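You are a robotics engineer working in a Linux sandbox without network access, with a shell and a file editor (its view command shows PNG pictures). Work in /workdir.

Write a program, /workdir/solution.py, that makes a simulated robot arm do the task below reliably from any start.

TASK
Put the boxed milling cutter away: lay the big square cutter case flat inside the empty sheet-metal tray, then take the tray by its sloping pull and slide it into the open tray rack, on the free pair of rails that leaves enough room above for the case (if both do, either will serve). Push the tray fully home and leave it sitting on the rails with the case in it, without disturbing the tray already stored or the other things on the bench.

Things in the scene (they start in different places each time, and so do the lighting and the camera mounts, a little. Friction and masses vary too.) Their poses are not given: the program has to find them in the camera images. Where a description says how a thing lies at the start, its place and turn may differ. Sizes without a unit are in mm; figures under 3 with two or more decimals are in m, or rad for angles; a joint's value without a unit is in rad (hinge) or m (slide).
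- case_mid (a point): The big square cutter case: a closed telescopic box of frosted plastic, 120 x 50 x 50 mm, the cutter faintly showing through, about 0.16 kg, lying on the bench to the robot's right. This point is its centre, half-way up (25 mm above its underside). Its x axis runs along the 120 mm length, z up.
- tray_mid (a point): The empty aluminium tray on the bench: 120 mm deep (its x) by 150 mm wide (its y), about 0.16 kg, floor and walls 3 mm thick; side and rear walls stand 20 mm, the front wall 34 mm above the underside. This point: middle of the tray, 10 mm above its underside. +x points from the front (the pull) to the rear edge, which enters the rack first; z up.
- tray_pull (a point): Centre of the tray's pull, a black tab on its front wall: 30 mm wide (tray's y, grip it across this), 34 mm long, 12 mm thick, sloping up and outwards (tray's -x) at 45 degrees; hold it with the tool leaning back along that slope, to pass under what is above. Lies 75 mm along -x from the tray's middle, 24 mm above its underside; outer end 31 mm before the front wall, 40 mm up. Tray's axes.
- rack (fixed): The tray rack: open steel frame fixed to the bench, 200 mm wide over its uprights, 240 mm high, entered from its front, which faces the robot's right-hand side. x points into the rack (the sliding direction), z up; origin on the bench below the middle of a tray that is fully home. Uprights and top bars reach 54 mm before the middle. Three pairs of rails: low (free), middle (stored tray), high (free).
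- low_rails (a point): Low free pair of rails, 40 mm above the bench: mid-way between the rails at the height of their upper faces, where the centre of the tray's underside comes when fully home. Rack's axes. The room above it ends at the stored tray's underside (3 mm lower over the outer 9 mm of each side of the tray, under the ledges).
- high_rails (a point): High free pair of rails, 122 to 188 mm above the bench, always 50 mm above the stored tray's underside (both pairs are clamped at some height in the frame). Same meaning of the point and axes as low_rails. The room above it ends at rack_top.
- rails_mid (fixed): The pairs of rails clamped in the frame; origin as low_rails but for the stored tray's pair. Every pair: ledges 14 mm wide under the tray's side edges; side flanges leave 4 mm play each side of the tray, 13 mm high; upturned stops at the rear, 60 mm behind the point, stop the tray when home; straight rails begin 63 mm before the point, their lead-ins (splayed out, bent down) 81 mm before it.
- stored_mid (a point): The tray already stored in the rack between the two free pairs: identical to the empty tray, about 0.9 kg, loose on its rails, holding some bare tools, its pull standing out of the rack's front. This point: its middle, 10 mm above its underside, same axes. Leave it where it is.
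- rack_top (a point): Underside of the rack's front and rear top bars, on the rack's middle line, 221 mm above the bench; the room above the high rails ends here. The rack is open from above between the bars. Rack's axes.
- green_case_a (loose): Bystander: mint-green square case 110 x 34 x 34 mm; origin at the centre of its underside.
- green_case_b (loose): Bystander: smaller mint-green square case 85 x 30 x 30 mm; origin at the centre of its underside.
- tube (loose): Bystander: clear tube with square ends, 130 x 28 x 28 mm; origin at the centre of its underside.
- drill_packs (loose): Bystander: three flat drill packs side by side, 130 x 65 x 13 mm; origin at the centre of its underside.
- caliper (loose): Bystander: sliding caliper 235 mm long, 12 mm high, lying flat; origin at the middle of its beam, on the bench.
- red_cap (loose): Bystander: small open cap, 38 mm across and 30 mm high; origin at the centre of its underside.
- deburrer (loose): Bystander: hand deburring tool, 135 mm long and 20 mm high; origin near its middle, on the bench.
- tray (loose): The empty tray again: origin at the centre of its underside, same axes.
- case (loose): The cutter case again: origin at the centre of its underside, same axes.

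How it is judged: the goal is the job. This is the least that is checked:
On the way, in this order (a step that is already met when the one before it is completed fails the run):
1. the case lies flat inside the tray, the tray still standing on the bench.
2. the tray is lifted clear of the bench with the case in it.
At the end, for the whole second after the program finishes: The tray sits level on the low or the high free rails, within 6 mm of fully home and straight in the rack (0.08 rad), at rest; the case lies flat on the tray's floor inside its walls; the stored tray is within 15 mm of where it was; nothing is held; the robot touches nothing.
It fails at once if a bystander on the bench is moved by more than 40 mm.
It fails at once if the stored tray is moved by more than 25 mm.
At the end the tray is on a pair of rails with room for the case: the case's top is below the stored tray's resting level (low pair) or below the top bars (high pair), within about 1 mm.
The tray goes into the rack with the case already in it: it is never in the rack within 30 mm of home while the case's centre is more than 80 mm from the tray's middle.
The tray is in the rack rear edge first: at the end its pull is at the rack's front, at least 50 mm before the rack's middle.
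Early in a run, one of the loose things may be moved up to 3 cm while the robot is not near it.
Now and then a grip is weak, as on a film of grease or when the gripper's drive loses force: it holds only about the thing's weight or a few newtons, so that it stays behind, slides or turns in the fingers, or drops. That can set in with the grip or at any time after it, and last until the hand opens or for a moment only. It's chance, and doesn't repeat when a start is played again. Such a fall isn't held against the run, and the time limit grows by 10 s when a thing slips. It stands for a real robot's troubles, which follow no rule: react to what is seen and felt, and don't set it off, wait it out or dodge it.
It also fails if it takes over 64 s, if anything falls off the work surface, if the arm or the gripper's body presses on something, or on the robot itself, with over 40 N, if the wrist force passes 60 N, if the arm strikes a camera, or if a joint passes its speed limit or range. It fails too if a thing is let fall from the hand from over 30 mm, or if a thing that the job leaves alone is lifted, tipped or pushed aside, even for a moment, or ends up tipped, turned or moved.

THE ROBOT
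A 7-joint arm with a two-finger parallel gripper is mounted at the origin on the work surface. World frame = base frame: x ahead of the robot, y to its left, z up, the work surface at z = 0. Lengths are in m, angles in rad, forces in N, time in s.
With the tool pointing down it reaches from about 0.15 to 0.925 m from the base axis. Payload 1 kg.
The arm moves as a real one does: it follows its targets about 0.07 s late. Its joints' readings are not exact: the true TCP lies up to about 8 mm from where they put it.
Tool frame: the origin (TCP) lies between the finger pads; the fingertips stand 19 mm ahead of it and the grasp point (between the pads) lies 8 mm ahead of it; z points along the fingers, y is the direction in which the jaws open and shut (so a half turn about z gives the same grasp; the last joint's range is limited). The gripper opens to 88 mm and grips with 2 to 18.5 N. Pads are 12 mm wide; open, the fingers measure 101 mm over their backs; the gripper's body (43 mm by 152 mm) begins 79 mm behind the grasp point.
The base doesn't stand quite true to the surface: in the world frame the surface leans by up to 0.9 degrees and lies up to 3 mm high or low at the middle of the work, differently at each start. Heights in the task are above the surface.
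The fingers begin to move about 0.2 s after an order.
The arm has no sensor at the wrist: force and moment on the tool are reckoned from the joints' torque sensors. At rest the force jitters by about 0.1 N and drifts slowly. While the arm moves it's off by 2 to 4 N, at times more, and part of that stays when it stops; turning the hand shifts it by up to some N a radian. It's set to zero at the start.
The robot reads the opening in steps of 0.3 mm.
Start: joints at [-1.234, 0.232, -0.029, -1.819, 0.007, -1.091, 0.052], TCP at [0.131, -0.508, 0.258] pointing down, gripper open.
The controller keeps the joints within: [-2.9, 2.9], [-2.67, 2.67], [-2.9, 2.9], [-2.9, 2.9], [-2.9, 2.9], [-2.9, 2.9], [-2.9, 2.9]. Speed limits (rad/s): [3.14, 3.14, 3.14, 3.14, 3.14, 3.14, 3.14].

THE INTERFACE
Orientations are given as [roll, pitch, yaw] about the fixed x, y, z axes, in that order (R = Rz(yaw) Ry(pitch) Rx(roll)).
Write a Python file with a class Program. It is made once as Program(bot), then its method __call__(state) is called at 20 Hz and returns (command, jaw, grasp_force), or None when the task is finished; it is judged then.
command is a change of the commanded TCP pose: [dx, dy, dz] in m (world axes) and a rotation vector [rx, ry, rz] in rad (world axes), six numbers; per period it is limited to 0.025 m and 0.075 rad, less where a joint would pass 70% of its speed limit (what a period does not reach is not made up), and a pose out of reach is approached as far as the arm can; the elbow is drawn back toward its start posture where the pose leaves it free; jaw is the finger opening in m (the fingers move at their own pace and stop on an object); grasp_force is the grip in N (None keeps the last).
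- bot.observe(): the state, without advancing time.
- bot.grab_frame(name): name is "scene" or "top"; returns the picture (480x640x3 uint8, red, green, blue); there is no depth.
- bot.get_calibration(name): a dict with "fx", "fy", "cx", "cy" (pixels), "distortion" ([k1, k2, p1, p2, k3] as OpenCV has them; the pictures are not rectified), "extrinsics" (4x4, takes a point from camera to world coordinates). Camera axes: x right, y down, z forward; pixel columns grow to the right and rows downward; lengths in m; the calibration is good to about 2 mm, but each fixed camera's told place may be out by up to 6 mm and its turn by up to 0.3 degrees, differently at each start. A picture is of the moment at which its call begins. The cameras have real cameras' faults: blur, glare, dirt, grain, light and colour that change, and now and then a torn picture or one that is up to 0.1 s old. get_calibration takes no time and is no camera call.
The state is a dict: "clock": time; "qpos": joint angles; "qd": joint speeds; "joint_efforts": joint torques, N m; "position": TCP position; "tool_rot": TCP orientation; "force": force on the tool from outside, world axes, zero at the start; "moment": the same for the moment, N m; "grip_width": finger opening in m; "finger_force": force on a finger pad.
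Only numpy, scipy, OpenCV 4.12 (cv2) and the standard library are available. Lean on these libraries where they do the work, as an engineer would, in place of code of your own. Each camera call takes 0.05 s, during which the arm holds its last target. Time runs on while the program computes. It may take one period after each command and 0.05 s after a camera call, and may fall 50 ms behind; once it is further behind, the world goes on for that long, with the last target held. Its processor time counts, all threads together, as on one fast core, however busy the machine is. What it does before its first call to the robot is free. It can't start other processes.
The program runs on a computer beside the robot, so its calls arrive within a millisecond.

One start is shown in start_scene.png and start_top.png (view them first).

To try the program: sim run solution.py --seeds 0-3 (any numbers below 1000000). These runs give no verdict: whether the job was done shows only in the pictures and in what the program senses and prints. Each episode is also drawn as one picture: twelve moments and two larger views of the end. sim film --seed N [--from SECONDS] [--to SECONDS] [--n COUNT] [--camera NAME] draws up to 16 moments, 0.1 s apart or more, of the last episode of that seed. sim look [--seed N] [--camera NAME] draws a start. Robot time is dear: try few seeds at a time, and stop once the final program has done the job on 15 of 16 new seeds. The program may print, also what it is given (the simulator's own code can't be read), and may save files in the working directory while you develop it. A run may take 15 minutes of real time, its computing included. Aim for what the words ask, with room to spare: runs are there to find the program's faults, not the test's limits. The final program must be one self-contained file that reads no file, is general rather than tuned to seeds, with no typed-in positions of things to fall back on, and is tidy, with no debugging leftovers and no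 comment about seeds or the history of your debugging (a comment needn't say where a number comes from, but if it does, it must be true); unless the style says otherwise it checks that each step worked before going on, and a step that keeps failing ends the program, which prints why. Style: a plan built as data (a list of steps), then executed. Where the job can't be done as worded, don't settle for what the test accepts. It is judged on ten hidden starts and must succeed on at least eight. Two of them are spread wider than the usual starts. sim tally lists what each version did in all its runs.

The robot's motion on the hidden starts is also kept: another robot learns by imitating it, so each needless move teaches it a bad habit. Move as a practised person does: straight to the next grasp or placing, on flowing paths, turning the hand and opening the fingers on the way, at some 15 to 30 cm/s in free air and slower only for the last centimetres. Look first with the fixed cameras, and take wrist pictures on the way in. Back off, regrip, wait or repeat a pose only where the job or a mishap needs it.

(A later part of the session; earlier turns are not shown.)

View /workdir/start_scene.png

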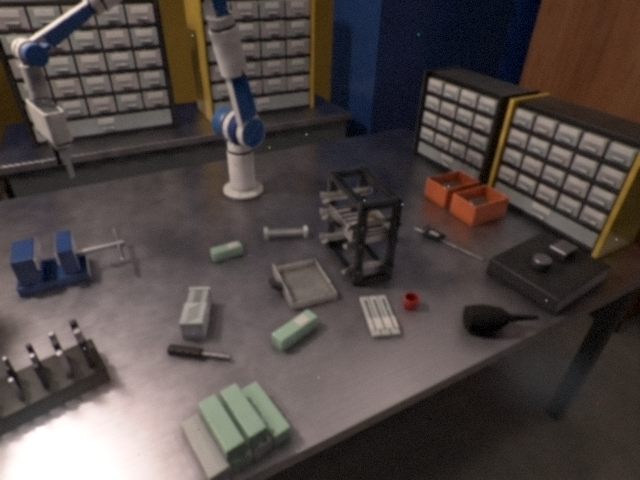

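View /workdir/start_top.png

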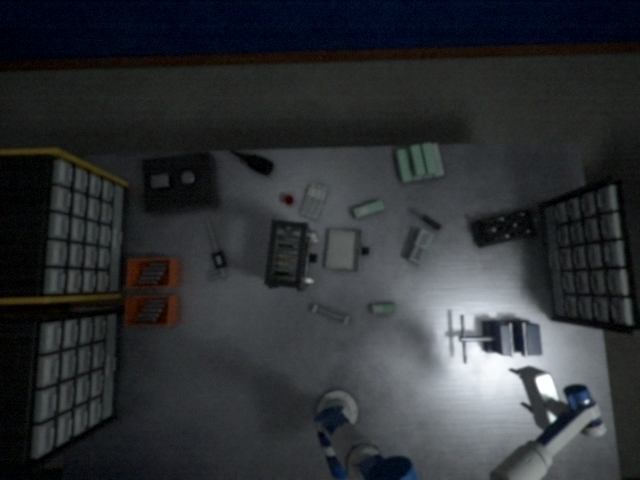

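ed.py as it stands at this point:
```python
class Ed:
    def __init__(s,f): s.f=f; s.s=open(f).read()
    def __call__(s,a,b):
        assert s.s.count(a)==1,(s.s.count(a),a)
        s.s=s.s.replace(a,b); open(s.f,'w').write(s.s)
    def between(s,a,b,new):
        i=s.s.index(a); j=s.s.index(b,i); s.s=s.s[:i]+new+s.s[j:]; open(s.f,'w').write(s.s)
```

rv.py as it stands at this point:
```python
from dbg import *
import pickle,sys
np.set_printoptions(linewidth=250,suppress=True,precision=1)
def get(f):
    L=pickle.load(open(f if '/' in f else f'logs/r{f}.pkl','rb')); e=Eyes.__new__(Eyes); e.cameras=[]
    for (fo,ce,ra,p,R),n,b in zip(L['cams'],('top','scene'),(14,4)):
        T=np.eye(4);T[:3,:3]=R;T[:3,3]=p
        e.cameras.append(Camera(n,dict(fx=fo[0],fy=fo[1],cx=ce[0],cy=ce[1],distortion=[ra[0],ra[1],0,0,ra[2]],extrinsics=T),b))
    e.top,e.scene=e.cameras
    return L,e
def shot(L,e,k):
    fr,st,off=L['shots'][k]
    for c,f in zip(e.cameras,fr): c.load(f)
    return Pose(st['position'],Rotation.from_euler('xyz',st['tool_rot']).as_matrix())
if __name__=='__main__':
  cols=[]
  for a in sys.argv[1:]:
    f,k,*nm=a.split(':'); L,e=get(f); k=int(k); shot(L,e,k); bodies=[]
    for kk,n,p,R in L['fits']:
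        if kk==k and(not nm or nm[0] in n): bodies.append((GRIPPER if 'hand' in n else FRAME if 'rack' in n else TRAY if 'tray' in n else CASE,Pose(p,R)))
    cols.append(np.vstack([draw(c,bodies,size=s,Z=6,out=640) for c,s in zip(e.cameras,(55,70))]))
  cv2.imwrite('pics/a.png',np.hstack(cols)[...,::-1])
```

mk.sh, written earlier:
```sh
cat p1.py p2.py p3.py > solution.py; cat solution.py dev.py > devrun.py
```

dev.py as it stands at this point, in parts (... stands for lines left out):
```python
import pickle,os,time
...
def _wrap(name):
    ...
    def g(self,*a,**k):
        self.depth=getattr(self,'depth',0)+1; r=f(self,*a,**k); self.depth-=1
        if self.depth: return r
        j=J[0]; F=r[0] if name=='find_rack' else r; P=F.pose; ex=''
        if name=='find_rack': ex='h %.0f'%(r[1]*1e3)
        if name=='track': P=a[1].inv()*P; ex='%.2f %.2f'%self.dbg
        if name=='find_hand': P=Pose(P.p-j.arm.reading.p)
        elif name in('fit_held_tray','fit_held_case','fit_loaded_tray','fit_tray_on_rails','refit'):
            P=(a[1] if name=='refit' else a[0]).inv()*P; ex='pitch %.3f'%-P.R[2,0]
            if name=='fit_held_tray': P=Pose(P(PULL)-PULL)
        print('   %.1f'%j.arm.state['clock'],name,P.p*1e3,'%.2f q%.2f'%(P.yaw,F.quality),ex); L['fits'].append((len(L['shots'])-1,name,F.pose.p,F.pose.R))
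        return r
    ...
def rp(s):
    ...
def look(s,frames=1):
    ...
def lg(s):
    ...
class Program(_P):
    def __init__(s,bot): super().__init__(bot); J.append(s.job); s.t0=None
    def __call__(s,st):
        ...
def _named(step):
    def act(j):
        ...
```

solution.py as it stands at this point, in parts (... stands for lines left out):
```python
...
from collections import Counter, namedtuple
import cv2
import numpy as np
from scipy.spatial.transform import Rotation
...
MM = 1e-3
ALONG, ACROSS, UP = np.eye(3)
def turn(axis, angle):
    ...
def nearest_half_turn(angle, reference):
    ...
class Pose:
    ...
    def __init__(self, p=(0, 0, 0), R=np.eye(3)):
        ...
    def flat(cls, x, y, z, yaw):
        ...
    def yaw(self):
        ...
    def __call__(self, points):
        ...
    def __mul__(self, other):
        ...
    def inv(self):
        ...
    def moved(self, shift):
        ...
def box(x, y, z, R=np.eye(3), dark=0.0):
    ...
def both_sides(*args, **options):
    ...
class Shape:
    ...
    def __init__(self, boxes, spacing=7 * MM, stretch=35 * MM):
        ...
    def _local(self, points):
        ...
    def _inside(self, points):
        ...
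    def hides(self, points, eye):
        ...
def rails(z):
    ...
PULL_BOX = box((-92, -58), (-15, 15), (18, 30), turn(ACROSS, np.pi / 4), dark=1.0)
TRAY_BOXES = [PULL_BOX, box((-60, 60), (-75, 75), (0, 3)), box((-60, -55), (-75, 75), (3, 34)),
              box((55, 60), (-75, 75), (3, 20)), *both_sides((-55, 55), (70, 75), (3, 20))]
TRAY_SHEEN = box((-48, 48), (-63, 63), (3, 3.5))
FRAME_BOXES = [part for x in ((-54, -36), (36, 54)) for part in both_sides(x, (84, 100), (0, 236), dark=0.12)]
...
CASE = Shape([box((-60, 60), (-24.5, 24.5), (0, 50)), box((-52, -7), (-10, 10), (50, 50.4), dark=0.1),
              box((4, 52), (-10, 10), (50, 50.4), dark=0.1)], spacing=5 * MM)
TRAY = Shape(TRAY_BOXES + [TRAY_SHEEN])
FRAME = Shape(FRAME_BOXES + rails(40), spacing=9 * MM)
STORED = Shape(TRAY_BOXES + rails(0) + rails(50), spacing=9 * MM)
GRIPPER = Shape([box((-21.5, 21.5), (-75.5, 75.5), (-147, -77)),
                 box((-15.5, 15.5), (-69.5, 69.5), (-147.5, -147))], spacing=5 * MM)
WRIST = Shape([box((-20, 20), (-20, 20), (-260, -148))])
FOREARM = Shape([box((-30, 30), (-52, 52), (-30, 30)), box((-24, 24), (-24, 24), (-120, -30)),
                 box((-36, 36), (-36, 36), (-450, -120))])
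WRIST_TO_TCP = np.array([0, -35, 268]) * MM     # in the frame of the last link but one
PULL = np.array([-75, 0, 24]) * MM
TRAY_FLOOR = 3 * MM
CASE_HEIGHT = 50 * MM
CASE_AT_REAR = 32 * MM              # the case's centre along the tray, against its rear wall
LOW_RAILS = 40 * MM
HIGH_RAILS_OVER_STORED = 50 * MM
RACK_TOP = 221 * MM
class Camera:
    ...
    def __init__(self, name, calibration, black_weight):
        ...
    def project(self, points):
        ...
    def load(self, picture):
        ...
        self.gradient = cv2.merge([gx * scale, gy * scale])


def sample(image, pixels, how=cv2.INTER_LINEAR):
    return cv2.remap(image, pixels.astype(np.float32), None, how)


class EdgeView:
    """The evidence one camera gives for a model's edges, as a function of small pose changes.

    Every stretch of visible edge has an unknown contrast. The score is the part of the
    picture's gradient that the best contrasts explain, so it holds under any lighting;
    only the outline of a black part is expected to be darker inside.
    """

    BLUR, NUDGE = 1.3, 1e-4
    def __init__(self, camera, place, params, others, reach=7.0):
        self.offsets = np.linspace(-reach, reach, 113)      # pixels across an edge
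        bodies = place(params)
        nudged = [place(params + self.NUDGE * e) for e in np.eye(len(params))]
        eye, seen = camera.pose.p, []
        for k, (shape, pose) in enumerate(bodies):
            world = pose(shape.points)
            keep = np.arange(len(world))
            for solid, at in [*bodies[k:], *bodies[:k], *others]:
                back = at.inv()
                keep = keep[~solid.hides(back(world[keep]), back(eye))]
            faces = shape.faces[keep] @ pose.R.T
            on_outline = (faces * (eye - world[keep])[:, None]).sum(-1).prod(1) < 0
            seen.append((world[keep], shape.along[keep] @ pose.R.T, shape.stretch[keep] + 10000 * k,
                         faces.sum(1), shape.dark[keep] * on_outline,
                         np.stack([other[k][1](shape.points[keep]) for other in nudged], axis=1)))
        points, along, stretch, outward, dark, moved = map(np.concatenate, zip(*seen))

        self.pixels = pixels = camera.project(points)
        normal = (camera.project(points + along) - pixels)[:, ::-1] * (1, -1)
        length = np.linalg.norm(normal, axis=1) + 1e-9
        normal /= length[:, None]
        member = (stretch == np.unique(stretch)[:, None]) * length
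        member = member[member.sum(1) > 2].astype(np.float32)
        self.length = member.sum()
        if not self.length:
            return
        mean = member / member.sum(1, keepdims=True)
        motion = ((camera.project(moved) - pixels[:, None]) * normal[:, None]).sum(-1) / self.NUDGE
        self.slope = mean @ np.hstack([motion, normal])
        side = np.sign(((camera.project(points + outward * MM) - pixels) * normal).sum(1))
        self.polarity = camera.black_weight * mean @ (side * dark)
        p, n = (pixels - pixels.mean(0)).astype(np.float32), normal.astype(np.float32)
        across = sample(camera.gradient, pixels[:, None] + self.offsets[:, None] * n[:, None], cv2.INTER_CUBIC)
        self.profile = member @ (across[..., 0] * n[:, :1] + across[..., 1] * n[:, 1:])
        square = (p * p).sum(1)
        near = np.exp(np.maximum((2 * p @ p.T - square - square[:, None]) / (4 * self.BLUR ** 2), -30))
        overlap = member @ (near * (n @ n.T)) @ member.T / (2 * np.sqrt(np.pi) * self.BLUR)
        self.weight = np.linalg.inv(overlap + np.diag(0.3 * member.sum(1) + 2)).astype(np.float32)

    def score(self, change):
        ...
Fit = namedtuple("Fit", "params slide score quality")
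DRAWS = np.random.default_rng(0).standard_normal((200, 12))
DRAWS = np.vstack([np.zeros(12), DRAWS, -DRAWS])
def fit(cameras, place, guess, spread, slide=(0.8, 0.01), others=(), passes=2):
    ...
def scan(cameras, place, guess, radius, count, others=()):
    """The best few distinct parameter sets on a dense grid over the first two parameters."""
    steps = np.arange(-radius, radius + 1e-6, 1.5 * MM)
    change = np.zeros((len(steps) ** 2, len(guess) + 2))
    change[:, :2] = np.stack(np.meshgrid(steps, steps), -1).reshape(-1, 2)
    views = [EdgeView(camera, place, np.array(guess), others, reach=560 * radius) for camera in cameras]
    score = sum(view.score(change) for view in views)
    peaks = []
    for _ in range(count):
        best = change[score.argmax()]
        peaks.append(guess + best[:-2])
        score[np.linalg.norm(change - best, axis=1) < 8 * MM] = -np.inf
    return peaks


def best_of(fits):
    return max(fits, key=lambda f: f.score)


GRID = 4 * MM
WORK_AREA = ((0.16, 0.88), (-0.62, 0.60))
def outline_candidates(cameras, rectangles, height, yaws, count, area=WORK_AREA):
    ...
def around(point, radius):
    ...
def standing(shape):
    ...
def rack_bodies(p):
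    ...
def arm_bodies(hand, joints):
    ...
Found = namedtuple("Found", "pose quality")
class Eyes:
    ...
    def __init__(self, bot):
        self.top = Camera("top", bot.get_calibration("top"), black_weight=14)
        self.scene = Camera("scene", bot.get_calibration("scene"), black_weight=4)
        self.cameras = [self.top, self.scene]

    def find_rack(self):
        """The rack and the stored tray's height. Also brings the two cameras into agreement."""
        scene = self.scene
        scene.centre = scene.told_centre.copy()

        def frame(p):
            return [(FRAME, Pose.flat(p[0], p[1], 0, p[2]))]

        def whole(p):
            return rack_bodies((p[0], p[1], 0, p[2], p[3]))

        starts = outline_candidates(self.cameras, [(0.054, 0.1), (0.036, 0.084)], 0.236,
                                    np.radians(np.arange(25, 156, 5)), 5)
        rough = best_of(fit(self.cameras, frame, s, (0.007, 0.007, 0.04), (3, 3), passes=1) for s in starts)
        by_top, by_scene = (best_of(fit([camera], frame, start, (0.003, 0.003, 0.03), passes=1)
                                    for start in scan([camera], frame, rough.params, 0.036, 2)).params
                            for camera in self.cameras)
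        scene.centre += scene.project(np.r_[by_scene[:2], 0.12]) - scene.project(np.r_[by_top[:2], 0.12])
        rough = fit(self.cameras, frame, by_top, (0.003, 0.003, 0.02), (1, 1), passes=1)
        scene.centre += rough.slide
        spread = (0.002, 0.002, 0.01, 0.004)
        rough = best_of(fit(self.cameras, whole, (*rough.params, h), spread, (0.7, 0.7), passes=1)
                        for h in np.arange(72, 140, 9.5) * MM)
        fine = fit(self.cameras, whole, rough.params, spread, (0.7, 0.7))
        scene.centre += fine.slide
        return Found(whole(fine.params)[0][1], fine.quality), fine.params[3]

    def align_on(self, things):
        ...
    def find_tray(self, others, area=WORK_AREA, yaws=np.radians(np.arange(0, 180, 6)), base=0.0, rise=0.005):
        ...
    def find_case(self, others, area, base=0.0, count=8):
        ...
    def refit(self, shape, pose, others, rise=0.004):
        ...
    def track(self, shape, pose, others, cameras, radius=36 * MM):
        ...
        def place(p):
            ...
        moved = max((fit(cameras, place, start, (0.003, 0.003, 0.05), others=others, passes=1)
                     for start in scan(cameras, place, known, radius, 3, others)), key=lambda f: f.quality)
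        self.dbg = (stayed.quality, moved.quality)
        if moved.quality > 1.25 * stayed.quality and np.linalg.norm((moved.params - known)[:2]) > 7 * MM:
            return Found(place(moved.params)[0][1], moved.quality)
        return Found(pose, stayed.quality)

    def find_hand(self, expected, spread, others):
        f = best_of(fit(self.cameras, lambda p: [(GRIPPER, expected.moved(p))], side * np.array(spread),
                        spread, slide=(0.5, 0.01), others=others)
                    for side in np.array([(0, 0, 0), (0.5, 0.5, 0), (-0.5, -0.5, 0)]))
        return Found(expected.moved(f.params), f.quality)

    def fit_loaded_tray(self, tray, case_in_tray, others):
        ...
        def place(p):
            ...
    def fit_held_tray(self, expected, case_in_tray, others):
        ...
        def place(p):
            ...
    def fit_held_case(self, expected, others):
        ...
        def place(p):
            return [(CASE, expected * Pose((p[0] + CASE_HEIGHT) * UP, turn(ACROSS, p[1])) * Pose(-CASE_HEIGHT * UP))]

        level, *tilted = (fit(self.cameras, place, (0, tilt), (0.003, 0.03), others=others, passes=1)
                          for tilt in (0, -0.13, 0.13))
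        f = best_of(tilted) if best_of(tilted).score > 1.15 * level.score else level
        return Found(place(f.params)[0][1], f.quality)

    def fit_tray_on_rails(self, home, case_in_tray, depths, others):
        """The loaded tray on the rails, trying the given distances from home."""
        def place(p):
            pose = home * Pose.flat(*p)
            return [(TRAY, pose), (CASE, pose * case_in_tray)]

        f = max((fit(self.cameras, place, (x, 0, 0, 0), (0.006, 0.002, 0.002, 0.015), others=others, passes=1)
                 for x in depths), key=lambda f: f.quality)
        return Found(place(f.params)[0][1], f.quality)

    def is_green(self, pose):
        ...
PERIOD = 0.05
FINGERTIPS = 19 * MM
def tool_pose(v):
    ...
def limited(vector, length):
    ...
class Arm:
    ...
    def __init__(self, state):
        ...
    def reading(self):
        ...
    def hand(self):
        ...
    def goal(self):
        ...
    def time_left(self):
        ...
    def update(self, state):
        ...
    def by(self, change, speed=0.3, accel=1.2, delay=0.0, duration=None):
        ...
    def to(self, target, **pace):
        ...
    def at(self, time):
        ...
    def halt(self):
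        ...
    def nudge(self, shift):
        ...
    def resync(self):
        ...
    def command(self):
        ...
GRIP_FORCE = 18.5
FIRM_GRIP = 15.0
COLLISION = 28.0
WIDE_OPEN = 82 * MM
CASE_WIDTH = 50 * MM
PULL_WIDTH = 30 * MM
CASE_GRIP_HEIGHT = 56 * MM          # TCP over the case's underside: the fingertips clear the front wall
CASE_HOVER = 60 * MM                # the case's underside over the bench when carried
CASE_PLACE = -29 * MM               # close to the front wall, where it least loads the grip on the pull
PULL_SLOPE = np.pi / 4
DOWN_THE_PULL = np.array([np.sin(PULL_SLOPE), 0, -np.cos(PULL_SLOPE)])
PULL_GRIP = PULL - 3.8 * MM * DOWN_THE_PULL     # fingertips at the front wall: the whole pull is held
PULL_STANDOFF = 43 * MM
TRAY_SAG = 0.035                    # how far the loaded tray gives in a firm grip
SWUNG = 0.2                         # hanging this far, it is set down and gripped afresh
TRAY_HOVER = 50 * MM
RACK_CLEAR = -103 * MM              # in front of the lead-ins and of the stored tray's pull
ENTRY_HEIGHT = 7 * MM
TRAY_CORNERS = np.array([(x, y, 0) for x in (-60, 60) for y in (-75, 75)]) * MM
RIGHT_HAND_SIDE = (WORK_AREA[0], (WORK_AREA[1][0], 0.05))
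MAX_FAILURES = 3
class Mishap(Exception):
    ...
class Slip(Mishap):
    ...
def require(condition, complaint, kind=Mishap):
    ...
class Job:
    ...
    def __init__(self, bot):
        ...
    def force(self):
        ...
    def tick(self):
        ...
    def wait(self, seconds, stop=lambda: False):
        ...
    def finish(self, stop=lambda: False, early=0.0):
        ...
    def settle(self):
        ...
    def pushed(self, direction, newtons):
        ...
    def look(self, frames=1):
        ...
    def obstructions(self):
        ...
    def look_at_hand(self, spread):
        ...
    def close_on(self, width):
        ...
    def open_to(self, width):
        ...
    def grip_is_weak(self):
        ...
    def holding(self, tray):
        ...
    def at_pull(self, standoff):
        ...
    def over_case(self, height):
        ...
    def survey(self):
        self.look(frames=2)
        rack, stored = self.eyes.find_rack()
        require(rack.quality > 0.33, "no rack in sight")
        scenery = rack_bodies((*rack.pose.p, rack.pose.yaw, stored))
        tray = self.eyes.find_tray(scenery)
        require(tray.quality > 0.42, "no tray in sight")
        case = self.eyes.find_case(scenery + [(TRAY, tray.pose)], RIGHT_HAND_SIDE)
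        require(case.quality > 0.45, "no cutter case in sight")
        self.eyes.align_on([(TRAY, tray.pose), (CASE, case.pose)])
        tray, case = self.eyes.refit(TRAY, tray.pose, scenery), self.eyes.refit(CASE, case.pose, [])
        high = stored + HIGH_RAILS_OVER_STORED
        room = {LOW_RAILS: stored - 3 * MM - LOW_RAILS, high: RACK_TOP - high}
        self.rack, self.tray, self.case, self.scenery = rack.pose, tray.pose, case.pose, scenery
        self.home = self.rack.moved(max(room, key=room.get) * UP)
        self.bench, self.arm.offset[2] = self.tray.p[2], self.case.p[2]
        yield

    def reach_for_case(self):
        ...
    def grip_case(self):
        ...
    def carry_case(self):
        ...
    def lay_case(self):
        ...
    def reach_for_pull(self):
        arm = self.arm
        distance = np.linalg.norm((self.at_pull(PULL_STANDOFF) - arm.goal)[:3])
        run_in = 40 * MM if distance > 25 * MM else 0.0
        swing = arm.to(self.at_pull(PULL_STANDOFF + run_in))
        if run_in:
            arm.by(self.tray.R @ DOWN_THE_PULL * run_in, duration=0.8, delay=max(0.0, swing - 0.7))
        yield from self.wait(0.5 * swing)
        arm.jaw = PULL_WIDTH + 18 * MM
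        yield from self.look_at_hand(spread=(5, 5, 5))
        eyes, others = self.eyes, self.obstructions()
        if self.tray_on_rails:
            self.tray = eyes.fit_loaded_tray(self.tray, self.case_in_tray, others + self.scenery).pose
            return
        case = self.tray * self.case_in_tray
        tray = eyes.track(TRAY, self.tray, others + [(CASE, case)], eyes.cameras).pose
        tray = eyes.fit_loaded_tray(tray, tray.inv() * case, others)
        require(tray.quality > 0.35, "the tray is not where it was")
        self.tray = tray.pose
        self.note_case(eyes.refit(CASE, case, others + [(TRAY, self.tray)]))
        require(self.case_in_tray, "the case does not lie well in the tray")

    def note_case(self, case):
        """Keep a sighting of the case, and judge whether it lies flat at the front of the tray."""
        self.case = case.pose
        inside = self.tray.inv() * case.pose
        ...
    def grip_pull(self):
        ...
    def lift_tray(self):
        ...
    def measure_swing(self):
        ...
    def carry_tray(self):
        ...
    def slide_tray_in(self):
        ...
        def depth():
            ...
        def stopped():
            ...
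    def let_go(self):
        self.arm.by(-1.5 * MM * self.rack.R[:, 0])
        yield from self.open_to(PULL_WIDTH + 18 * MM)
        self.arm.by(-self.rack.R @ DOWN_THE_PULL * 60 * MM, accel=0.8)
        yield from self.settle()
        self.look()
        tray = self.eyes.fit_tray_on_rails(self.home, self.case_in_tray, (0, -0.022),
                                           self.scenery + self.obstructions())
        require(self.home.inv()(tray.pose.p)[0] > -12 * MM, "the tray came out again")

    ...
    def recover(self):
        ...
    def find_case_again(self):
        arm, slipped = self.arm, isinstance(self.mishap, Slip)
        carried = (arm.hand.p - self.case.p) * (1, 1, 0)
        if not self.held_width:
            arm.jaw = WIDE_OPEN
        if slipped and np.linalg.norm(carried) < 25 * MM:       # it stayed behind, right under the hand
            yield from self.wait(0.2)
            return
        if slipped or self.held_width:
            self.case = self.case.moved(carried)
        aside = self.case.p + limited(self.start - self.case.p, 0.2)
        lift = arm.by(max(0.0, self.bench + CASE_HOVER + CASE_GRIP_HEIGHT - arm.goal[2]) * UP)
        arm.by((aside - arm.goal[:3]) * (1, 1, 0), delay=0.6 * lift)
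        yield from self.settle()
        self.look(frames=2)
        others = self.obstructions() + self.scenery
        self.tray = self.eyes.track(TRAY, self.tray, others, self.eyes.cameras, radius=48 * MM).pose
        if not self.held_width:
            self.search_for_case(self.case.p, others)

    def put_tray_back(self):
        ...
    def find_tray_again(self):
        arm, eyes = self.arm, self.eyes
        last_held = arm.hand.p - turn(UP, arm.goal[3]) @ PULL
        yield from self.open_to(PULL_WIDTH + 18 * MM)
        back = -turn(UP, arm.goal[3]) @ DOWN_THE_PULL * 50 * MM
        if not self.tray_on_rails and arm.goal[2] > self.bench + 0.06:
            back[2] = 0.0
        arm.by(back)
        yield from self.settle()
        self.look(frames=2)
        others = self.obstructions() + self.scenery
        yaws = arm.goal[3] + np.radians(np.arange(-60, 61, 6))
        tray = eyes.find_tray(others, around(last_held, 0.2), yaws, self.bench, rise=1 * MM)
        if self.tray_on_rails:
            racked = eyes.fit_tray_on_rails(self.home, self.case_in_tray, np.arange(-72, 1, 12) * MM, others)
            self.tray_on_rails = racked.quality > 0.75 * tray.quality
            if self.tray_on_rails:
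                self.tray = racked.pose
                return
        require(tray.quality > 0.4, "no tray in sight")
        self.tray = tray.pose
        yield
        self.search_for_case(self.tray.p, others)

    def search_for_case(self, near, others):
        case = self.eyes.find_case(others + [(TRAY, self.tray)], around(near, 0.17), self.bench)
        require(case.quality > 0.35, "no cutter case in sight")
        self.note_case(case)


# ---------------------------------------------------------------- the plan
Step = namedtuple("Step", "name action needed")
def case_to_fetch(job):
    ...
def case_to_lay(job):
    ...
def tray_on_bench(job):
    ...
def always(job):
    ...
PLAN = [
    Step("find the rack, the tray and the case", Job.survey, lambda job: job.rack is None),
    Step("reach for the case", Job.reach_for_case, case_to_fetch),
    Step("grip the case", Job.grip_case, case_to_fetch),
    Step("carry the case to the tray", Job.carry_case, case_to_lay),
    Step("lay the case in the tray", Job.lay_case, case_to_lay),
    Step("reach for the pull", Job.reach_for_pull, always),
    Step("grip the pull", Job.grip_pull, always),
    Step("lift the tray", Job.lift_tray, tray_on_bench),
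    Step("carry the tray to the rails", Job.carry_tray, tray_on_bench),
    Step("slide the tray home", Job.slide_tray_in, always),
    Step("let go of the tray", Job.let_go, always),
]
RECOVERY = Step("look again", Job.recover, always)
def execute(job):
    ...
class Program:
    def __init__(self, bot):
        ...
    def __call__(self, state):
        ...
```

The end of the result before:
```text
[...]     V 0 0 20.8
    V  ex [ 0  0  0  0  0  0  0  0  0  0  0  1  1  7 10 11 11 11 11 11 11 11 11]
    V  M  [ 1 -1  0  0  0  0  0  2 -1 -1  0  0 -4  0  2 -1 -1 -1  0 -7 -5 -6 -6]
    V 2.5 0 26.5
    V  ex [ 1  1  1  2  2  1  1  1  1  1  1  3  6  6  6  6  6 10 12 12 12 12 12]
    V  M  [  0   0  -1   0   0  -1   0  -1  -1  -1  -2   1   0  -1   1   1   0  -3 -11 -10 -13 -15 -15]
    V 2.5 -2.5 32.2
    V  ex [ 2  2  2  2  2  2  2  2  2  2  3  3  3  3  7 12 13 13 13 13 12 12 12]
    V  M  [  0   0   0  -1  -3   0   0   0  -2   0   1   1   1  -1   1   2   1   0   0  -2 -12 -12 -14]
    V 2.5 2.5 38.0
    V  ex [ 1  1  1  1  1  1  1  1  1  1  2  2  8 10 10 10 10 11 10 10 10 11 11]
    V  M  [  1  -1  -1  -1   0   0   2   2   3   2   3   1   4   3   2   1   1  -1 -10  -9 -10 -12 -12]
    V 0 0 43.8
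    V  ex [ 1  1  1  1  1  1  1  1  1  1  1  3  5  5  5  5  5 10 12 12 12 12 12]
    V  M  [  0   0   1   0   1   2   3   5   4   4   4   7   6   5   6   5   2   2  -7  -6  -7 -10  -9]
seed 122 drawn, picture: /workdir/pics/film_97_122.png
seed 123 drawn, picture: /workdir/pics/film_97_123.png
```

```bash
cd /workdir && export OMP_NUM_THREADS=1 OPENBLAS_NUM_THREADS=1; cat > e6.py <<'E'
from ed import Ed
R=Ed('p2.py')
R("""    def update(self, state):
        self.time += min(state["clock"] - self.state["clock"], 2 * PERIOD)
        self.state = state

""","")
R("""        target = tool_pose(self.at(self.time + PERIOD))
""","""        self.time += PERIOD
        target = tool_pose(self.at(self.time))
""")
R=Ed('p3.py')
R("self.arm.update(self.bot.observe())","self.arm.state = self.bot.observe()")
R("arm.update(state)","arm.state = state")
R("""        arm = self.arm
        change = self.at_pull(0) - arm.goal
""","""        arm = self.arm
        # Fingertips that bear on the front wall hold the tray far better, so it is nudged along a little.
        self.tray = self.tray * Pose(2 * MM * ALONG)
        change = self.at_pull(0) - arm.goal
""")
R("PULL_GRIP = PULL - 3.8 * MM * DOWN_THE_PULL     # fingertips at the front wall: the whole pull is held","PULL_GRIP = PULL - 3.8 * MM * DOWN_THE_PULL - 0.7 * MM * UP     # the fingertips are at the front wall")
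E
python3 e6.py; sh mk.sh
cat > t25.py <<'E'
from rv import *
import glob,time
def track(e,pose,others,cams,count,radius,key,sp,hy=1.25):
    place=lambda p:[(TRAY,Pose.flat(p[0],p[1],pose.p[2],p[2]))]
    known=np.r_[pose.p[:2],pose.yaw]
    stayed=fit(cams,place,known,(.001,.001,.01),others=others,passes=1)
    fs=[fit(cams,place,s,sp,others=others,passes=1) for s in scan(cams,place,known,.036,count,others)]
    fs=[f for f in fs if np.linalg.norm((f.params-known)[:2])<radius] or [stayed]
    m=max(fs,key=key)
    return m.params[:2] if m.quality>hy*stayed.quality and np.linalg.norm((m.params-known)[:2])>.007 else known[:2]
Q=lambda f:f.quality; S=lambda f:f.score
rng=np.random.default_rng(1); E=[]
for f in sorted(glob.glob('logs/r*.pkl')):
    L,e=get(f); F=L['fits']
    ks=[x[0] for x in F if x[1]=='fit_held_case']; ts=[x for x in F if x[1]=='fit_loaded_tray']
    if not ks or not ts or f[6:13] in('2116113','2121245'): continue
    k=[x for x in ks if x<ts[0][0]][-1]; T=Pose(*ts[0][2:]); z=[x for x in F if x[1]=='refit'][0][2][2]
    T=Pose.flat(T.p[0],T.p[1],z,T.yaw)
    shot(L,e,k); q=L['shots'][k][1]['qpos']; H=[Pose(*x[2:]) for x in F if x[0]==k and x[1]=='find_hand'][0]
    o=[(GRIPPER,H)]+arm_bodies(H,q)+[(CASE,Pose.flat(*(H.p-.056*UP),H.yaw))]
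    rows=[]
    for a in np.arange(6):
        d=(a>0)*rng.uniform(.014,.03)*np.array([np.cos(a*1.257),np.sin(a*1.257),0]); P=Pose.flat(*(T.p+d),T.yaw+rng.normal()*.012)
        sp=(.003,.003,.05); s2=(.002,.002,.015); sc=e.cameras[1:]
        rows.append([np.linalg.norm(track(e,P,o,*v)-T.p[:2])*1e3 for v in ((sc,3,1,Q,sp),(sc,6,.034,Q,sp),(sc,6,.034,S,s2),(e.cameras,3,.034,Q,sp),(e.cameras,6,.034,Q,s2),(e.cameras,6,.034,S,s2))])
    rows=np.array(rows); E.append(rows); print(f[5:13],(rows>9).sum(0),rows.max(0),flush=True)
E=np.array(E); print((E>9).sum((0,1)),(E[:,0]>9).sum(0),E.shape)
E
time python3 t25.py
```

```text
r1984870 [0 0 0 6 5 5] [ 4.4  4.4  4.7 27.2 32.1 32.1]
r1984928 [0 0 0 0 0 0] [3.4 2.7 3.9 2.2 3.  3. ]
r1985015 [1 0 0 1 1 1] [20.7  3.5  3.5 15.9 15.9 15.9]
r1985034 [0 0 0 0 0 0] [1.7 1.7 2.  2.6 2.6 3.4]
r1992381 [0 0 0 0 0 0] [3.  3.  3.1 4.2 5.3 5.3]
r1994827 [6 6 6 6 6 6] [16.  25.5 25.5 25.5 25.5 25.5]
r1995240 [0 0 0 0 0 0] [4.4 4.4 5.  3.4 4.  4. ]
r1995958 [0 0 0 0 0 0] [8.1 8.  8.3 8.1 7.6 8.4]
r1997070 [1 0 0 1 1 1] [22.5  2.1  2.6 36.2 34.9 34.9]
r2036798 [0 0 0 0 0 0] [4.6 4.6 4.5 7.7 7.8 7.8]
r2036882 [0 0 0 0 0 0] [2.9 2.9 3.  1.5 4.6 4.6]
r2036925 [0 0 0 0 0 0] [5.1 6.4 4.7 4.4 4.1 4.1]
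r2036971 [0 0 0 0 0 0] [2.2 2.2 2.3 4.8 3.6 6.2]
r2046223 [0 0 0 1 1 1] [ 1.5  1.5  1.6 25.1 25.1 25.1]
r2054061 [0 0 0 4 4 4] [ 0.9  1.   1.  16.1 16.4 16.4]
r2058475 [0 0 0 0 0 0] [1.2 1.6 1.8 3.9 3.6 3.8]
r2093746 [1 4 1 4 2 2] [18.2 27.8 19.9 27.8 16.1 16.1]
r2096719 [0 0 0 0 0 0] [1.9 1.9 2.4 2.5 3.2 3.2]
r2100587 [0 0 0 0 0 0] [1.1 1.1 1.  2.9 3.5 3.5]
r2104787 [0 0 0 1 1 1] [ 2.6  1.7  1.6 15.9 15.9 15.9]
r2123713 [0 0 0 3 1 1] [ 2.7  2.7  2.7 11.1 10.  10. ]
r2126842 [0 0 0 2 2 4] [ 4.3  4.3  2.7 15.5 15.5 15.5]
r2133112 [0 0 0 0 0 0] [2.2 2.4 2.4 2.8 3.1 3.1]
r2137188 [2 2 4 4 2 3] [25.1 25.1 25.1 18.  17.5 25.1]
r2141161 [0 0 0 1 2 2] [ 2.2  2.2  2.1 16.6 17.  17. ]
r2141230 [0 0 0 3 3 1] [9.  9.  8.9 9.2 9.7 9.2]
r2144575 [0 0 0 0 0 0] [1.6 1.6 1.1 4.1 6.  6. ]
r2145600 [0 0 0 1 0 0] [ 1.3  1.2  2.7 10.1  3.5  3.2]
r2158116 [3 4 5 1 4 4] [14.  13.7 21.7 12.5 13.1 13.1]
r2161275 [0 0 0 0 0 0] [1.1 1.1 1.8 1.5 2.4 2.4]
[14 16 16 39 35 36] [1 2 1 2 2 2] (30, 6, 6)

real	0m39.664s
user	0m39.286s
sys	0m0.288s
```

```bash
cd /workdir && export OMP_NUM_THREADS=1 OPENBLAS_NUM_THREADS=1; cat > t26.py <<'E'
from rv import *
import glob,time
steps=np.arange(-36,36.1,1.5)*MM; SH=np.stack(np.meshgrid(steps,steps),-1).reshape(-1,2)
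def match(c,g0,shape,pose,others):
    w=pose(shape.points); keep=np.ones(len(w),bool)
    for solid,at in [(shape,pose),*others]:
        b=at.inv(); keep&=~solid.hides(b(w),b(c.pose.p))
    w=w[keep]
    if len(w)<5: return np.zeros(len(SH))
    px=c.project(w); J=np.stack([c.project(w+a*MM)-px for a in (ALONG,ACROSS)])/MM
    old=sample(g0,px[None])[0]; new=sample(c.gradient,px+np.tensordot(SH,J,1))
    return (new*old).sum((1,2))/np.sqrt((old**2).sum()*(new**2).sum((1,2))+1e-6)
def rep(s,d):
    b=SH[s.argmax()]; far=np.linalg.norm(SH-b,axis=1)>.009
    return '%5.1f %.2f/%.2f'%(np.linalg.norm(b-d)*1e3,s.max(),s[far].max())
for f in sorted(glob.glob('logs/r*.pkl')):
    L,e=get(f); F=L['fits']
    ks=[x[0] for x in F if x[1]=='fit_held_case']; ts=[x for x in F if x[1]=='fit_loaded_tray']
    if not ks or not ts or f[6:13] in('2116113','2121245','1994827'): continue
    T=Pose(*ts[0][2:]); T0=Pose(*[x for x in F if x[1]=='refit'][0][2:]) if f[6]=='2' else Pose(*[x for x in F if x[1]=='find_tray'][0][2:])
    C0=Pose(*[x for x in F if x[1]=='refit'][1][2:]) if f[6]=='2' else Pose(*[x for x in F if x[1]=='find_case'][0][2:])
    shot(L,e,0); G=[c.gradient for c in e.cameras]; k=ks[0]
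    shot(L,e,k); q=L['shots'][k][1]['qpos']; H=[Pose(*x[2:]) for x in F if x[0]==k and x[1]=='find_hand'][0]
    o=[(GRIPPER,H)]+arm_bodies(H,q)+[(CASE,Pose.flat(*(H.p-.056*UP),H.yaw))]
    t=time.process_time(); s=[match(c,g,TRAY,T0,o) for c,g in zip(e.cameras,G)]; t=time.process_time()-t; d=(T.p-T0.p)[:2]
    shot(L,e,1); q=L['shots'][1][1]['qpos']; H=[Pose(*x[2:]) for x in F if x[0]==1 and x[1]=='find_hand'][0]
    sc=[match(c,g,CASE,C0,[(GRIPPER,H)]+arm_bodies(H,q)) for c,g in zip(e.cameras,G)]
    C=[Pose(*x[2:]) for x in F if x[0]==1 and x[1]=='track']; dc=(C[0].p-C0.p)[:2] if C else 0
    print(f[5:13],'%4.0f'%(np.linalg.norm(d)*1e3),'top',rep(s[0],d),' scene',rep(s[1],d),' both',rep(s[1]+.5*s[0],d),'t%.2f'%t,' | case %2.0f'%(np.linalg.norm(dc)*1e3),rep(sc[0],dc),rep(sc[1],dc),rep(sc[1]+.5*sc[0],dc))
E
python3 t26.py
```

```text
r1984870    0 top   1.3 0.37/0.33  scene   1.3 0.91/0.82  both   0.3 1.08/0.94 t0.03  | case  0   1.5 0.85/0.49   2.1 0.92/0.73   1.5 1.34/0.97
r1984928    2 top   5.3 0.83/0.67  scene   1.7 0.88/0.74  both   3.6 1.26/1.05 t0.02  | case  0   1.5 0.95/0.53   0.0 0.99/0.84   0.0 1.46/1.09
r1985015    1 top   7.0 0.93/0.86  scene   0.7 0.77/0.55  both   0.9 1.17/0.79 t0.01  | case  0   1.5 0.97/0.71   0.0 0.98/0.78   0.0 1.46/0.97
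r1985034   24 top  36.0 0.75/0.72  scene   1.7 0.86/0.73  both   1.7 1.19/0.98 t0.01  | case  0   1.5 0.92/0.64   0.0 0.97/0.73   0.0 1.42/1.05
r1992381    1 top  13.6 0.57/0.56  scene   1.5 0.90/0.76  both   3.6 1.14/0.77 t0.02  | case  0   1.5 0.90/0.74   0.0 0.90/0.72   0.0 1.35/1.08
r1995240   15 top   1.7 0.94/0.71  scene   1.5 0.86/0.70  both   1.5 1.32/1.02 t0.02  | case  0   0.0 0.91/0.58   0.0 0.90/0.69   0.0 1.35/0.95
r1995958   24 top   5.8 0.63/0.51  scene   6.1 0.86/0.67  both   6.1 1.16/0.83 t0.01  | case  0   2.1 0.92/0.66   0.0 0.92/0.67   0.0 1.38/0.84
r1997070    1 top   2.6 0.93/0.70  scene   1.9 0.73/0.62  both   0.8 1.18/0.94 t0.01  | case  0   1.5 0.97/0.48   1.5 0.96/0.82   0.0 1.44/1.10
r2036798   24 top   4.3 0.77/0.50  scene   6.2 0.67/0.61  both   1.3 0.86/0.73 t0.01  | case  0   3.4 0.71/0.58   1.5 0.71/0.58   1.5 1.03/0.73
r2036882   20 top   2.0 0.87/0.65  scene   0.7 0.86/0.71  both   0.7 1.29/0.86 t0.02  | case  0   1.5 0.87/0.84   0.0 0.86/0.70   0.0 1.29/0.90
r2036925   23 top   5.1 0.65/0.47  scene   6.0 0.87/0.69  both   3.9 1.17/0.88 t0.01  | case  0   1.5 0.92/0.62   0.0 0.91/0.66   0.0 1.37/0.87
r2036971    1 top   8.5 0.85/0.78  scene   2.2 0.82/0.65  both   2.8 1.10/0.90 t0.01  | case  0  50.9 0.00/0.00   0.0 0.75/0.52   0.0 0.75/0.52
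r2046223   26 top   2.0 0.64/0.63  scene   2.8 0.77/0.60  both   1.6 1.04/0.81 t0.01  | case  0  44.1 0.64/0.57   0.0 0.93/0.77   0.0 1.21/0.89
r2054061   29 top  19.3 0.63/0.62  scene   1.9 0.68/0.42  both   1.9 0.95/0.71 t0.02  | case  0   1.5 0.86/0.58   0.0 0.95/0.79   1.5 1.37/1.06
r2058475   23 top   0.3 0.82/0.75  scene   1.6 0.83/0.71  both   1.6 1.24/0.95 t0.01  | case  0   1.5 0.92/0.67   0.0 0.96/0.80   1.5 1.41/1.13
r2093746   24 top   3.4 0.74/0.72  scene   9.9 0.49/0.49  both   7.4 0.84/0.75 t0.01  | case  0   1.5 0.92/0.64   0.0 0.96/0.80   0.0 1.42/0.98
r2096719   15 top   5.3 0.47/0.46  scene   2.3 0.76/0.54  both   2.3 0.99/0.61 t0.01  | case  0   9.0 0.98/0.98   0.0 0.94/0.69   1.5 1.36/1.13
r2100587   24 top   3.8 0.78/0.65  scene   1.0 0.76/0.57  both   1.0 1.11/0.73 t0.01  | case  0   1.5 0.68/0.63   0.0 0.93/0.78   0.0 1.27/0.94
r2104787    2 top   3.4 0.94/0.71  scene   3.4 0.88/0.72  both   3.4 1.35/1.01 t0.01  | case 25   0.7 0.97/0.64   0.7 0.80/0.53   0.7 1.29/0.81
r2123713    2 top   4.3 0.86/0.74  scene   4.5 0.85/0.73  both   4.5 1.27/1.09 t0.01  | case 24   4.6 0.66/0.64   1.9 0.94/0.78   3.2 1.26/1.13
r2126842   32 top   3.1 0.57/0.36  scene   6.7 0.66/0.47  both   5.3 0.89/0.59 t0.02  | case  0   0.0 0.94/0.70   0.0 0.91/0.72   0.0 1.38/1.05
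r2133112   19 top   1.0 0.79/0.70  scene   2.5 0.80/0.52  both   2.5 1.19/0.74 t0.01  | case  0   1.5 0.92/0.68   0.0 0.95/0.80   0.0 1.41/1.13
r2137188    3 top   2.1 0.96/0.75  scene   3.0 0.89/0.52  both   3.0 1.36/0.62 t0.01  | case  0   0.0 0.98/0.60   0.0 0.97/0.73   0.0 1.45/0.99
r2141161   16 top  22.1 0.85/0.82  scene   2.6 0.83/0.53  both   0.5 1.10/0.95 t0.01  | case  0   1.5 0.95/0.58   0.0 0.98/0.75   0.0 1.45/1.03
r2141230    1 top  15.1 0.64/0.53  scene   2.2 0.83/0.47  both   2.2 1.09/0.66 t0.01  | case  0   0.0 0.97/0.77   1.5 0.90/0.77   0.0 1.38/1.12
r2144575   28 top   1.0 0.93/0.75  scene   2.7 0.68/0.55  both   2.7 1.13/0.92 t0.01  | case  0   1.5 0.91/0.87   0.0 0.95/0.76   0.0 1.41/1.18
r2145600   25 top   1.0 0.90/0.79  scene   2.6 0.86/0.68  both   1.4 1.31/1.06 t0.01  | case  0   1.5 0.96/0.68   0.0 0.95/0.74   0.0 1.42/0.89
r2158116   28 top   5.7 0.92/0.70  scene   7.8 0.69/0.54  both   7.8 1.14/0.91 t0.01  | case  0   3.4 0.94/0.88   0.0 0.96/0.76   0.0 1.42/1.20
r2161275   25 top   0.7 0.89/0.77  scene   2.2 0.86/0.69  both   1.1 1.29/1.04 t0.01  | case  0   1.5 0.95/0.68   0.0 0.94/0.73   0.0 1.41/0.88
```

```bash
cd /workdir && export OMP_NUM_THREADS=1 OPENBLAS_NUM_THREADS=1; cat > e7.py <<'E'
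from ed import Ed
R=Ed('p1.py')
R('''class EdgeView:
''','''def in_view(camera, points, bodies):
    """The indices of the points that none of the (shape, pose) bodies hides."""
    keep = np.arange(len(points))
    for shape, pose in bodies:
        back = pose.inv()
        keep = keep[~shape.hides(back(points[keep]), back(camera.pose.p))]
    return keep


class EdgeView:
''')
R.between("            keep = np.arange(len(world))","            faces = shape.faces","""            keep = in_view(camera, world, [*bodies[k:], *bodies[:k], *others])
""")
R.between("def scan(","    peaks = []",'''STEPS = np.arange(-39, 40, 1.5) * MM
SHIFTS = np.stack(np.meshgrid(STEPS, STEPS), -1).reshape(-1, 2)


def scan(camera, place, guess, count):
    """The best few distinct parameter sets on a dense grid over the first two parameters."""
    change = np.zeros((len(SHIFTS), len(guess) + 2))
    change[:, :2] = SHIFTS
    score = EdgeView(camera, place, guess, (), reach=21.0).score(change)
''')
R("scan([camera], frame, rough.params, 0.036, 2)","scan(camera, frame, rough.params, 2)")
R('''def best_of(fits):''','''def likeness(camera, points, look):
    """For each of SHIFTS, how well the gradients at the shifted points agree with a remembered look."""
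    if not len(points):
        return np.zeros(len(SHIFTS))
    pixels = camera.project(points)
    motion = np.stack([camera.project(points + axis * MM) - pixels for axis in (ALONG, ACROSS)]) / MM
    seen = sample(camera.gradient, pixels + np.tensordot(SHIFTS, motion, 1))
    return (seen * look).sum((1, 2)) / np.sqrt((look ** 2).sum() * (seen ** 2).sum((1, 2)) + 1e-6)


def best_of(fits):''')
R("""        self.cameras = [self.top, self.scene]
""","""        self.cameras = [self.top, self.scene]
        self.looks = {}
""")
R.between("    def track(","    def find_hand(",'''    def remember(self, shape, pose):
        """Keep how a thing looks to each camera, to track it by."""
        self.looks[shape] = [sample(camera.gradient, camera.project(pose(shape.points))[None])[0]
                             for camera in self.cameras]

    def track(self, shape, pose, others, cameras):
        """A standing thing that may have been pushed a few centimetres and may be partly hidden.

        If it has moved, its new pose is refined in the given cameras.
        """
        def place(p):
            return [(shape, Pose.flat(p[0], p[1], pose.p[2], p[2]))]

        points, match = pose(shape.points), 0
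        for camera, look, weight in zip(self.cameras, self.looks[shape], (0.5, 1.0)):
            keep = in_view(camera, points, [(shape, pose), *others])
            match += weight * likeness(camera, points[keep], look[keep])
        shift = SHIFTS[match.argmax()]
        if np.linalg.norm(shift) < 6 * MM:
            return Found(pose, match.max())
        f = fit(cameras, place, (*(pose.p[:2] + shift), pose.yaw), (0.002, 0.002, 0.025), others=others, passes=1)
        return Found(place(f.params)[0][1], match.max())

''')
R=Ed('p3.py')
R("""        self.bench, self.arm.offset[2] = self.tray.p[2], self.case.p[2]
""","""        self.bench, self.arm.offset[2] = self.tray.p[2], self.case.p[2]
        self.eyes.remember(TRAY, self.tray)
        self.eyes.remember(CASE, self.case)
""")
R("""        self.tray = self.eyes.track(TRAY, self.tray, others, self.eyes.cameras, radius=48 * MM).pose
        if not self.held_width:
            self.search_for_case(self.case.p, others)
""","""        self.search_for_tray(self.tray.p, self.tray.yaw, others)
        if not self.held_width:
            self.search_for_case(self.case.p, others)
""")
R.between("        yaws = arm.goal[3] + np.radians","    def search_for_case",'''        if self.tray_on_rails:
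            racked = eyes.fit_tray_on_rails(self.home, self.case_in_tray, np.arange(-72, 1, 12) * MM, others)
            self.tray, self.tray_on_rails = racked.pose, racked.quality > 0.55
        if not self.tray_on_rails:
            self.search_for_tray(last_held, arm.goal[3], others)
            self.search_for_case(self.tray.p, others)

    def search_for_tray(self, near, yaw, others):
        yaws = yaw + np.radians(np.arange(-60, 61, 6))
        tray = self.eyes.find_tray(others, around(near, 0.17), yaws, self.bench, rise=1 * MM)
        require(tray.quality > 0.4, "no tray in sight")
        self.tray = tray.pose
        self.eyes.remember(TRAY, tray.pose)

''')
R("""        self.note_case(case)

""","""        self.note_case(case)
        self.eyes.remember(CASE, case.pose)

""")
R=Ed('dev.py')
R("; ex='%.2f %.2f'%self.dbg","")
E
python3 e7.py; sh mk.sh; python3 -m pyflakes solution.py
cat > t27.py <<'E'
from rv import *
import glob
for f in sorted(glob.glob('logs/r2*.pkl'))[::2]:
    L,e=get(f); F=L['fits']; r=[x for x in F if x[1]=='fit_tray_on_rails']
    if not r: continue
    home=Pose(*L['home']); rack=Pose(*F[0][2:]); h=home.p[2]-.05 if home.p[2]>.05 else .12
    out=[]
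    for k in (r[0][0],0,4):
        H=shot(L,e,k).moved(L['shots'][k][2]); q=L['shots'][k][1]['qpos']
        o=[(GRIPPER,H)]+arm_bodies(H,q)+rack_bodies((*rack.p,rack.yaw,h))
        x=e.fit_tray_on_rails(home,Pose.flat(-.029,0,.003,np.pi/2),np.arange(-72,1,12)*MM,o); out.append('%.0f q%.2f'%(home.inv()(x.pose.p)[0]*1e3,x.quality))
    print(f,'%.0f'%(home.p[2]*1e3),out)
E
python3 t27.py
```

```text
logs/r2036798.pkl 40 ['0 q1.16', '12 q0.97', '12 q1.04']
logs/r2036925.pkl 145 ['-7 q0.90', '-7 q0.77', '-6 q0.75']
logs/r2046223.pkl 128 ['-1 q1.09', '-7 q0.79', '-4 q0.81']
logs/r2058475.pkl 40 ['0 q1.60', '9 q1.29', '9 q1.23']
logs/r2096719.pkl 40 ['1 q0.97', '13 q0.76', '12 q0.77']
logs/r2104787.pkl 140 ['-4 q0.87', '-5 q0.59', '-6 q0.58']
logs/r2121245.pkl 133 ['1 q0.89', '-11 q0.50', '-12 q0.49']
logs/r2126842.pkl 40 ['0 q1.30', '11 q0.76', '11 q0.77']
logs/r2137188.pkl 133 ['-1 q0.87', '-11 q0.50', '-12 q0.51']
logs/r2141230.pkl 40 ['-3 q1.09', '11 q1.25', '12 q1.25']
logs/r2145600.pkl 40 ['1 q1.53', '3 q1.31', '3 q1.18']
```

```bash
cd /workdir && export OMP_NUM_THREADS=1 OPENBLAS_NUM_THREADS=1; cat > e8.py <<'E'
from ed import Ed
R=Ed('p3.py')
R.between("        if self.tray_on_rails:\n            racked","    def search_for_case",'''        tray = self.search_for_tray(last_held, arm.goal[3], others)
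        fell_out = tray.quality > 0.55 and self.rack.inv()(tray.pose.p)[0] < RACK_CLEAR
        if self.tray_on_rails and not fell_out:
            self.tray = eyes.fit_tray_on_rails(self.home, self.case_in_tray, np.arange(-72, 1, 12) * MM, others).pose
        else:
            self.note_tray(tray)
            self.search_for_case(self.tray.p, others)

    def search_for_tray(self, near, yaw, others):
        yaws = yaw + np.radians(np.arange(-60, 61, 6))
        return self.eyes.find_tray(others, around(near, 0.17), yaws, self.bench, rise=1 * MM)

    def note_tray(self, tray):
        require(tray.quality > 0.4, "no tray in sight")
        self.tray, self.tray_on_rails = tray.pose, False
        self.eyes.remember(TRAY, tray.pose)

''')
R("        self.search_for_tray(self.tray.p, self.tray.yaw, others)\n","        self.note_tray(self.search_for_tray(self.tray.p, self.tray.yaw, others))\n")
E
python3 e8.py; sh mk.sh; python3 -m pyflakes solution.py; sim run devrun.py --seeds 123,125-127
```

```text
seed 123: ran (19.48 s, 2.13 s of it while the program computed)
  peaks (forces smoothed over 0.04 s; joint_speed as a share of its limit): {'wrist_N': 16.12, 'joint_speed': 0.4}
  printed:
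       0.2 find_rack [640.1 292.7   0. ] 1.31 q0.77 h 112
       0.2 find_tray [ 633.8 -144.1   -3.5] 0.92 q0.63 
       0.2 find_case [ 623.1 -305.7   -1.5] -0.05 q0.85 
       0.2 refit [ 0.4  0.  -0.1] -0.00 q0.63 pitch -0.000
       0.2 refit [0.2 0.  0.2] 0.00 q0.85 pitch -0.000
       4.8 find_hand [ 5.2  9.7 -1.8] 0.00 q0.90 
       4.8 track [0. 0. 0.] 0.00 q1.40 
       5.6 track [27.5 -1.2  0. ] -0.01 q1.30 
       7.3 find_hand [ 4.  10.8 -1.8] 0.00 q0.77 
       7.3 fit_held_case [0.5 0.  0.5] 0.00 q0.58 pitch -0.009
       7.3 track [0. 0. 0.] 0.00 q1.21 
       laid [2.4 0. ]
       11.1 find_hand [ 4.8  7.9 -4.9] 0.00 q0.88 
       11.1 track [0. 0. 0.] 0.00 q1.22 
       11.1 fit_loaded_tray [ 0.4 -0.4  1.1] -0.01 q0.63 pitch -0.000
       11.1 refit [1.7 1.6 1.9] -0.02 q0.81 pitch -0.000
       13.1 fit_held_tray [ 0.7 -0.   0.6] 0.00 q0.58 pitch -0.001
       14.9 find_hand [ 5.2  9.2 -1.9] 0.00 q0.87 
       14.9 fit_held_tray [ 0.6 -0.   0.1] 0.00 q0.75 pitch 0.009
       17.0 stop at [-0.8 -2.4  2.6] rails 40 q [-0.3  0.6  0.4 -1.9  1.  -0.6  1. ]
       18.2 fit_tray_on_rails [ 1.8  0.9 -0.5] 0.00 q1.48 pitch -0.000
    Done: the tray is home with the case in it.
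       logs/r2177883.pkl
seed 125: ran (18.18 s, 1.98 s of it while the program computed)
  peaks (forces smoothed over 0.04 s; joint_speed as a share of its limit): {'wrist_N': 16.64, 'joint_speed': 0.54}
  printed:
       0.2 find_rack [628.  162.4   0. ] 1.13 q0.83 h 126
       0.2 find_tray [513.4 -34.6  -4.2] 0.75 q0.73 
       0.2 find_case [ 386.  -283.9   -1.9] 0.16 q0.85 
       0.2 refit [-0.5 -0.2 -0.4] 0.00 q0.73 pitch -0.000
       0.2 refit [-0.1 -0.1 -0.1] 0.00 q0.84 pitch -0.000
       3.8 find_hand [-2.6  3.1  1.6] 0.00 q0.59 
       3.8 track [0. 0. 0.] -0.00 q1.34 
       4.5 track [0. 0. 0.] -0.00 q1.48 
       6.6 find_hand [-4.5  3.9  1.6] 0.00 q0.63 
       6.6 fit_held_case [0.7 0.  0.1] -0.00 q0.30 pitch -0.014
       6.6 track [0. 0. 0.] -0.00 q1.02 
       laid [4.3 0. ]
       10.4 find_hand [-6.2  2.5  0.5] 0.00 q0.84 
       10.4 track [0. 0. 0.] -0.00 q1.32 
       10.4 fit_loaded_tray [ 1.9 -0.3  2.8] 0.00 q0.75 pitch -0.000
       10.4 refit [-0.3  0.2  4.4] -0.01 q0.80 pitch -0.000
       12.4 fit_held_tray [0.8 0.  0.3] 0.00 q0.70 pitch -0.006
       13.6 find_hand [-5.5  2.7 -1.6] 0.00 q0.88 
       13.6 fit_held_tray [ 0.4 -0.   0.4] 0.00 q0.64 pitch -0.018
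       15.7 stop at [-1.1 -0.9 -1.6] rails 40 q [-0.4  0.6  0.3 -2.   1.1 -0.7  0.9]
       16.9 fit_tray_on_rails [ 0.5 -1.7 -1.4] -0.00 q1.08 pitch -0.000
    Done: the tray is home with the case in it.
       logs/r2177994.pkl
seed 126: ran (18.8 s, 1.85 s of it while the program computed)
  peaks (forces smoothed over 0.04 s; joint_speed as a share of its limit): {'wrist_N': 14.04, 'joint_speed': 0.55}
  printed:
       0.2 find_rack [597.6 288.4   0. ] 1.49 q0.81 h 127
       0.2 find_tray [559.1 -41.7   5.4] 0.99 q0.85 
       0.2 find_case [ 469.2 -231.1    6.1] 0.31 q1.04 
       0.2 refit [-0.  -0.  -0.1] -0.00 q0.85 pitch -0.000
       0.2 refit [0.2 0.  0.1] -0.00 q1.04 pitch -0.000
       4.2 find_hand [3.7 3.  3.4] 0.00 q0.90 
       4.2 track [0. 0. 0.] -0.00 q1.33 
       4.9 track [18.4 -0.9  0. ] -0.00 q1.39 
       6.7 find_hand [0.7 4.6 3.4] 0.00 q0.92 
       6.7 fit_held_case [ 0.9 -0.  -0.1] 0.00 q0.68 pitch -0.018
       6.7 track [0. 0. 0.] 0.00 q1.16 
       laid [-1.3  0. ]
       10.8 find_hand [3.1 0.3 1.7] 0.00 q0.92 
       10.8 track [0. 0. 0.] 0.00 q1.31 
       10.8 fit_loaded_tray [ 0.1  0.3 -1.2] -0.01 q0.82 pitch -0.000
       10.8 refit [-1.4  2.7 -1.4] -0.00 q0.83 pitch -0.000
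       12.7 fit_held_tray [ 0.9 -0.   0.2] 0.00 q0.83 pitch 0.007
       14.3 find_hand [2.1 1.7 5. ] 0.00 q0.90 
       14.3 fit_held_tray [ 0.7 -0.  -0.3] 0.00 q0.83 pitch 0.019
       16.3 stop at [-1.  -1.6  3.4] rails 40 q [-0.3  0.7  0.4 -1.9  0.9 -0.8  0.9]
       17.5 fit_tray_on_rails [ 0.9 -0.8  0.4] 0.00 q1.13 pitch -0.000
    Done: the tray is home with the case in it.
       logs/r2177853.pkl
seed 127: ran (19.38 s, 2.03 s of it while the program computed)
  peaks (forces smoothed over 0.04 s; joint_speed as a share of its limit): {'wrist_N': 16.27, 'joint_speed': 0.26}
  printed:
       0.2 find_rack [459.6 262.7   0. ] 1.46 q0.70 h 136
       0.2 find_tray [505.6   0.4  -0.8] 1.29 q0.81 
       0.2 find_case [ 512.1 -428.7    0.3] 0.20 q0.75 
       0.2 refit [ 0.3  0.4 -0.4] 0.01 q0.82 pitch -0.000
       0.2 refit [ 0.4  0.1 -0.1] -0.00 q0.76 pitch -0.000
       4.0 find_hand [3.3 8.5 2.2] 0.00 q0.70 
       4.0 track [0. 0. 0.] 0.00 q1.41 
       4.8 track [-0.5 16.3  0. ] -0.00 q1.34 
       7.6 find_hand [-0.1  8.3  2.3] 0.00 q0.66 
       7.6 fit_held_case [0.3 0.  1.6] -0.00 q0.40 pitch -0.006
       7.6 track [0. 0. 0.] -0.00 q1.08 
       laid [0.7 0. ]
       11.7 find_hand [2.8 6.  4.2] 0.00 q0.70 
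       11.7 track [0. 0. 0.] -0.00 q1.12 
       11.7 fit_loaded_tray [ 1.  -1.5  1.4] 0.01 q0.71 pitch -0.000
       11.7 refit [ 0.1 -0.3  0.7] 0.01 q0.66 pitch -0.000
       13.6 fit_held_tray [ 0.8 -0.   0.2] 0.00 q0.66 pitch 0.000
       14.9 find_hand [2.7 5.6 5.4] 0.00 q0.78 
       14.9 fit_held_tray [ 0.5  0.  -0. ] 0.00 q0.64 pitch -0.001
       16.9 stop at [-0.7 -1.6  1.1] rails 40 q [-0.3  0.5  0.3 -2.2  1.2 -0.7  0.6]
       18.1 fit_tray_on_rails [ 2.5  0.1 -1.5] -0.00 q0.85 pitch -0.000
    Done: the tray is home with the case in it.
       logs/r2178054.pkl
seed 123 drawn, picture: /workdir/pics/film_101_123.png
seed 125 drawn, picture: /workdir/pics/film_101_125.png
seed 126 drawn, picture: /workdir/pics/film_101_126.png
seed 127 drawn, picture: /workdir/pics/film_101_127.png
4 run
```

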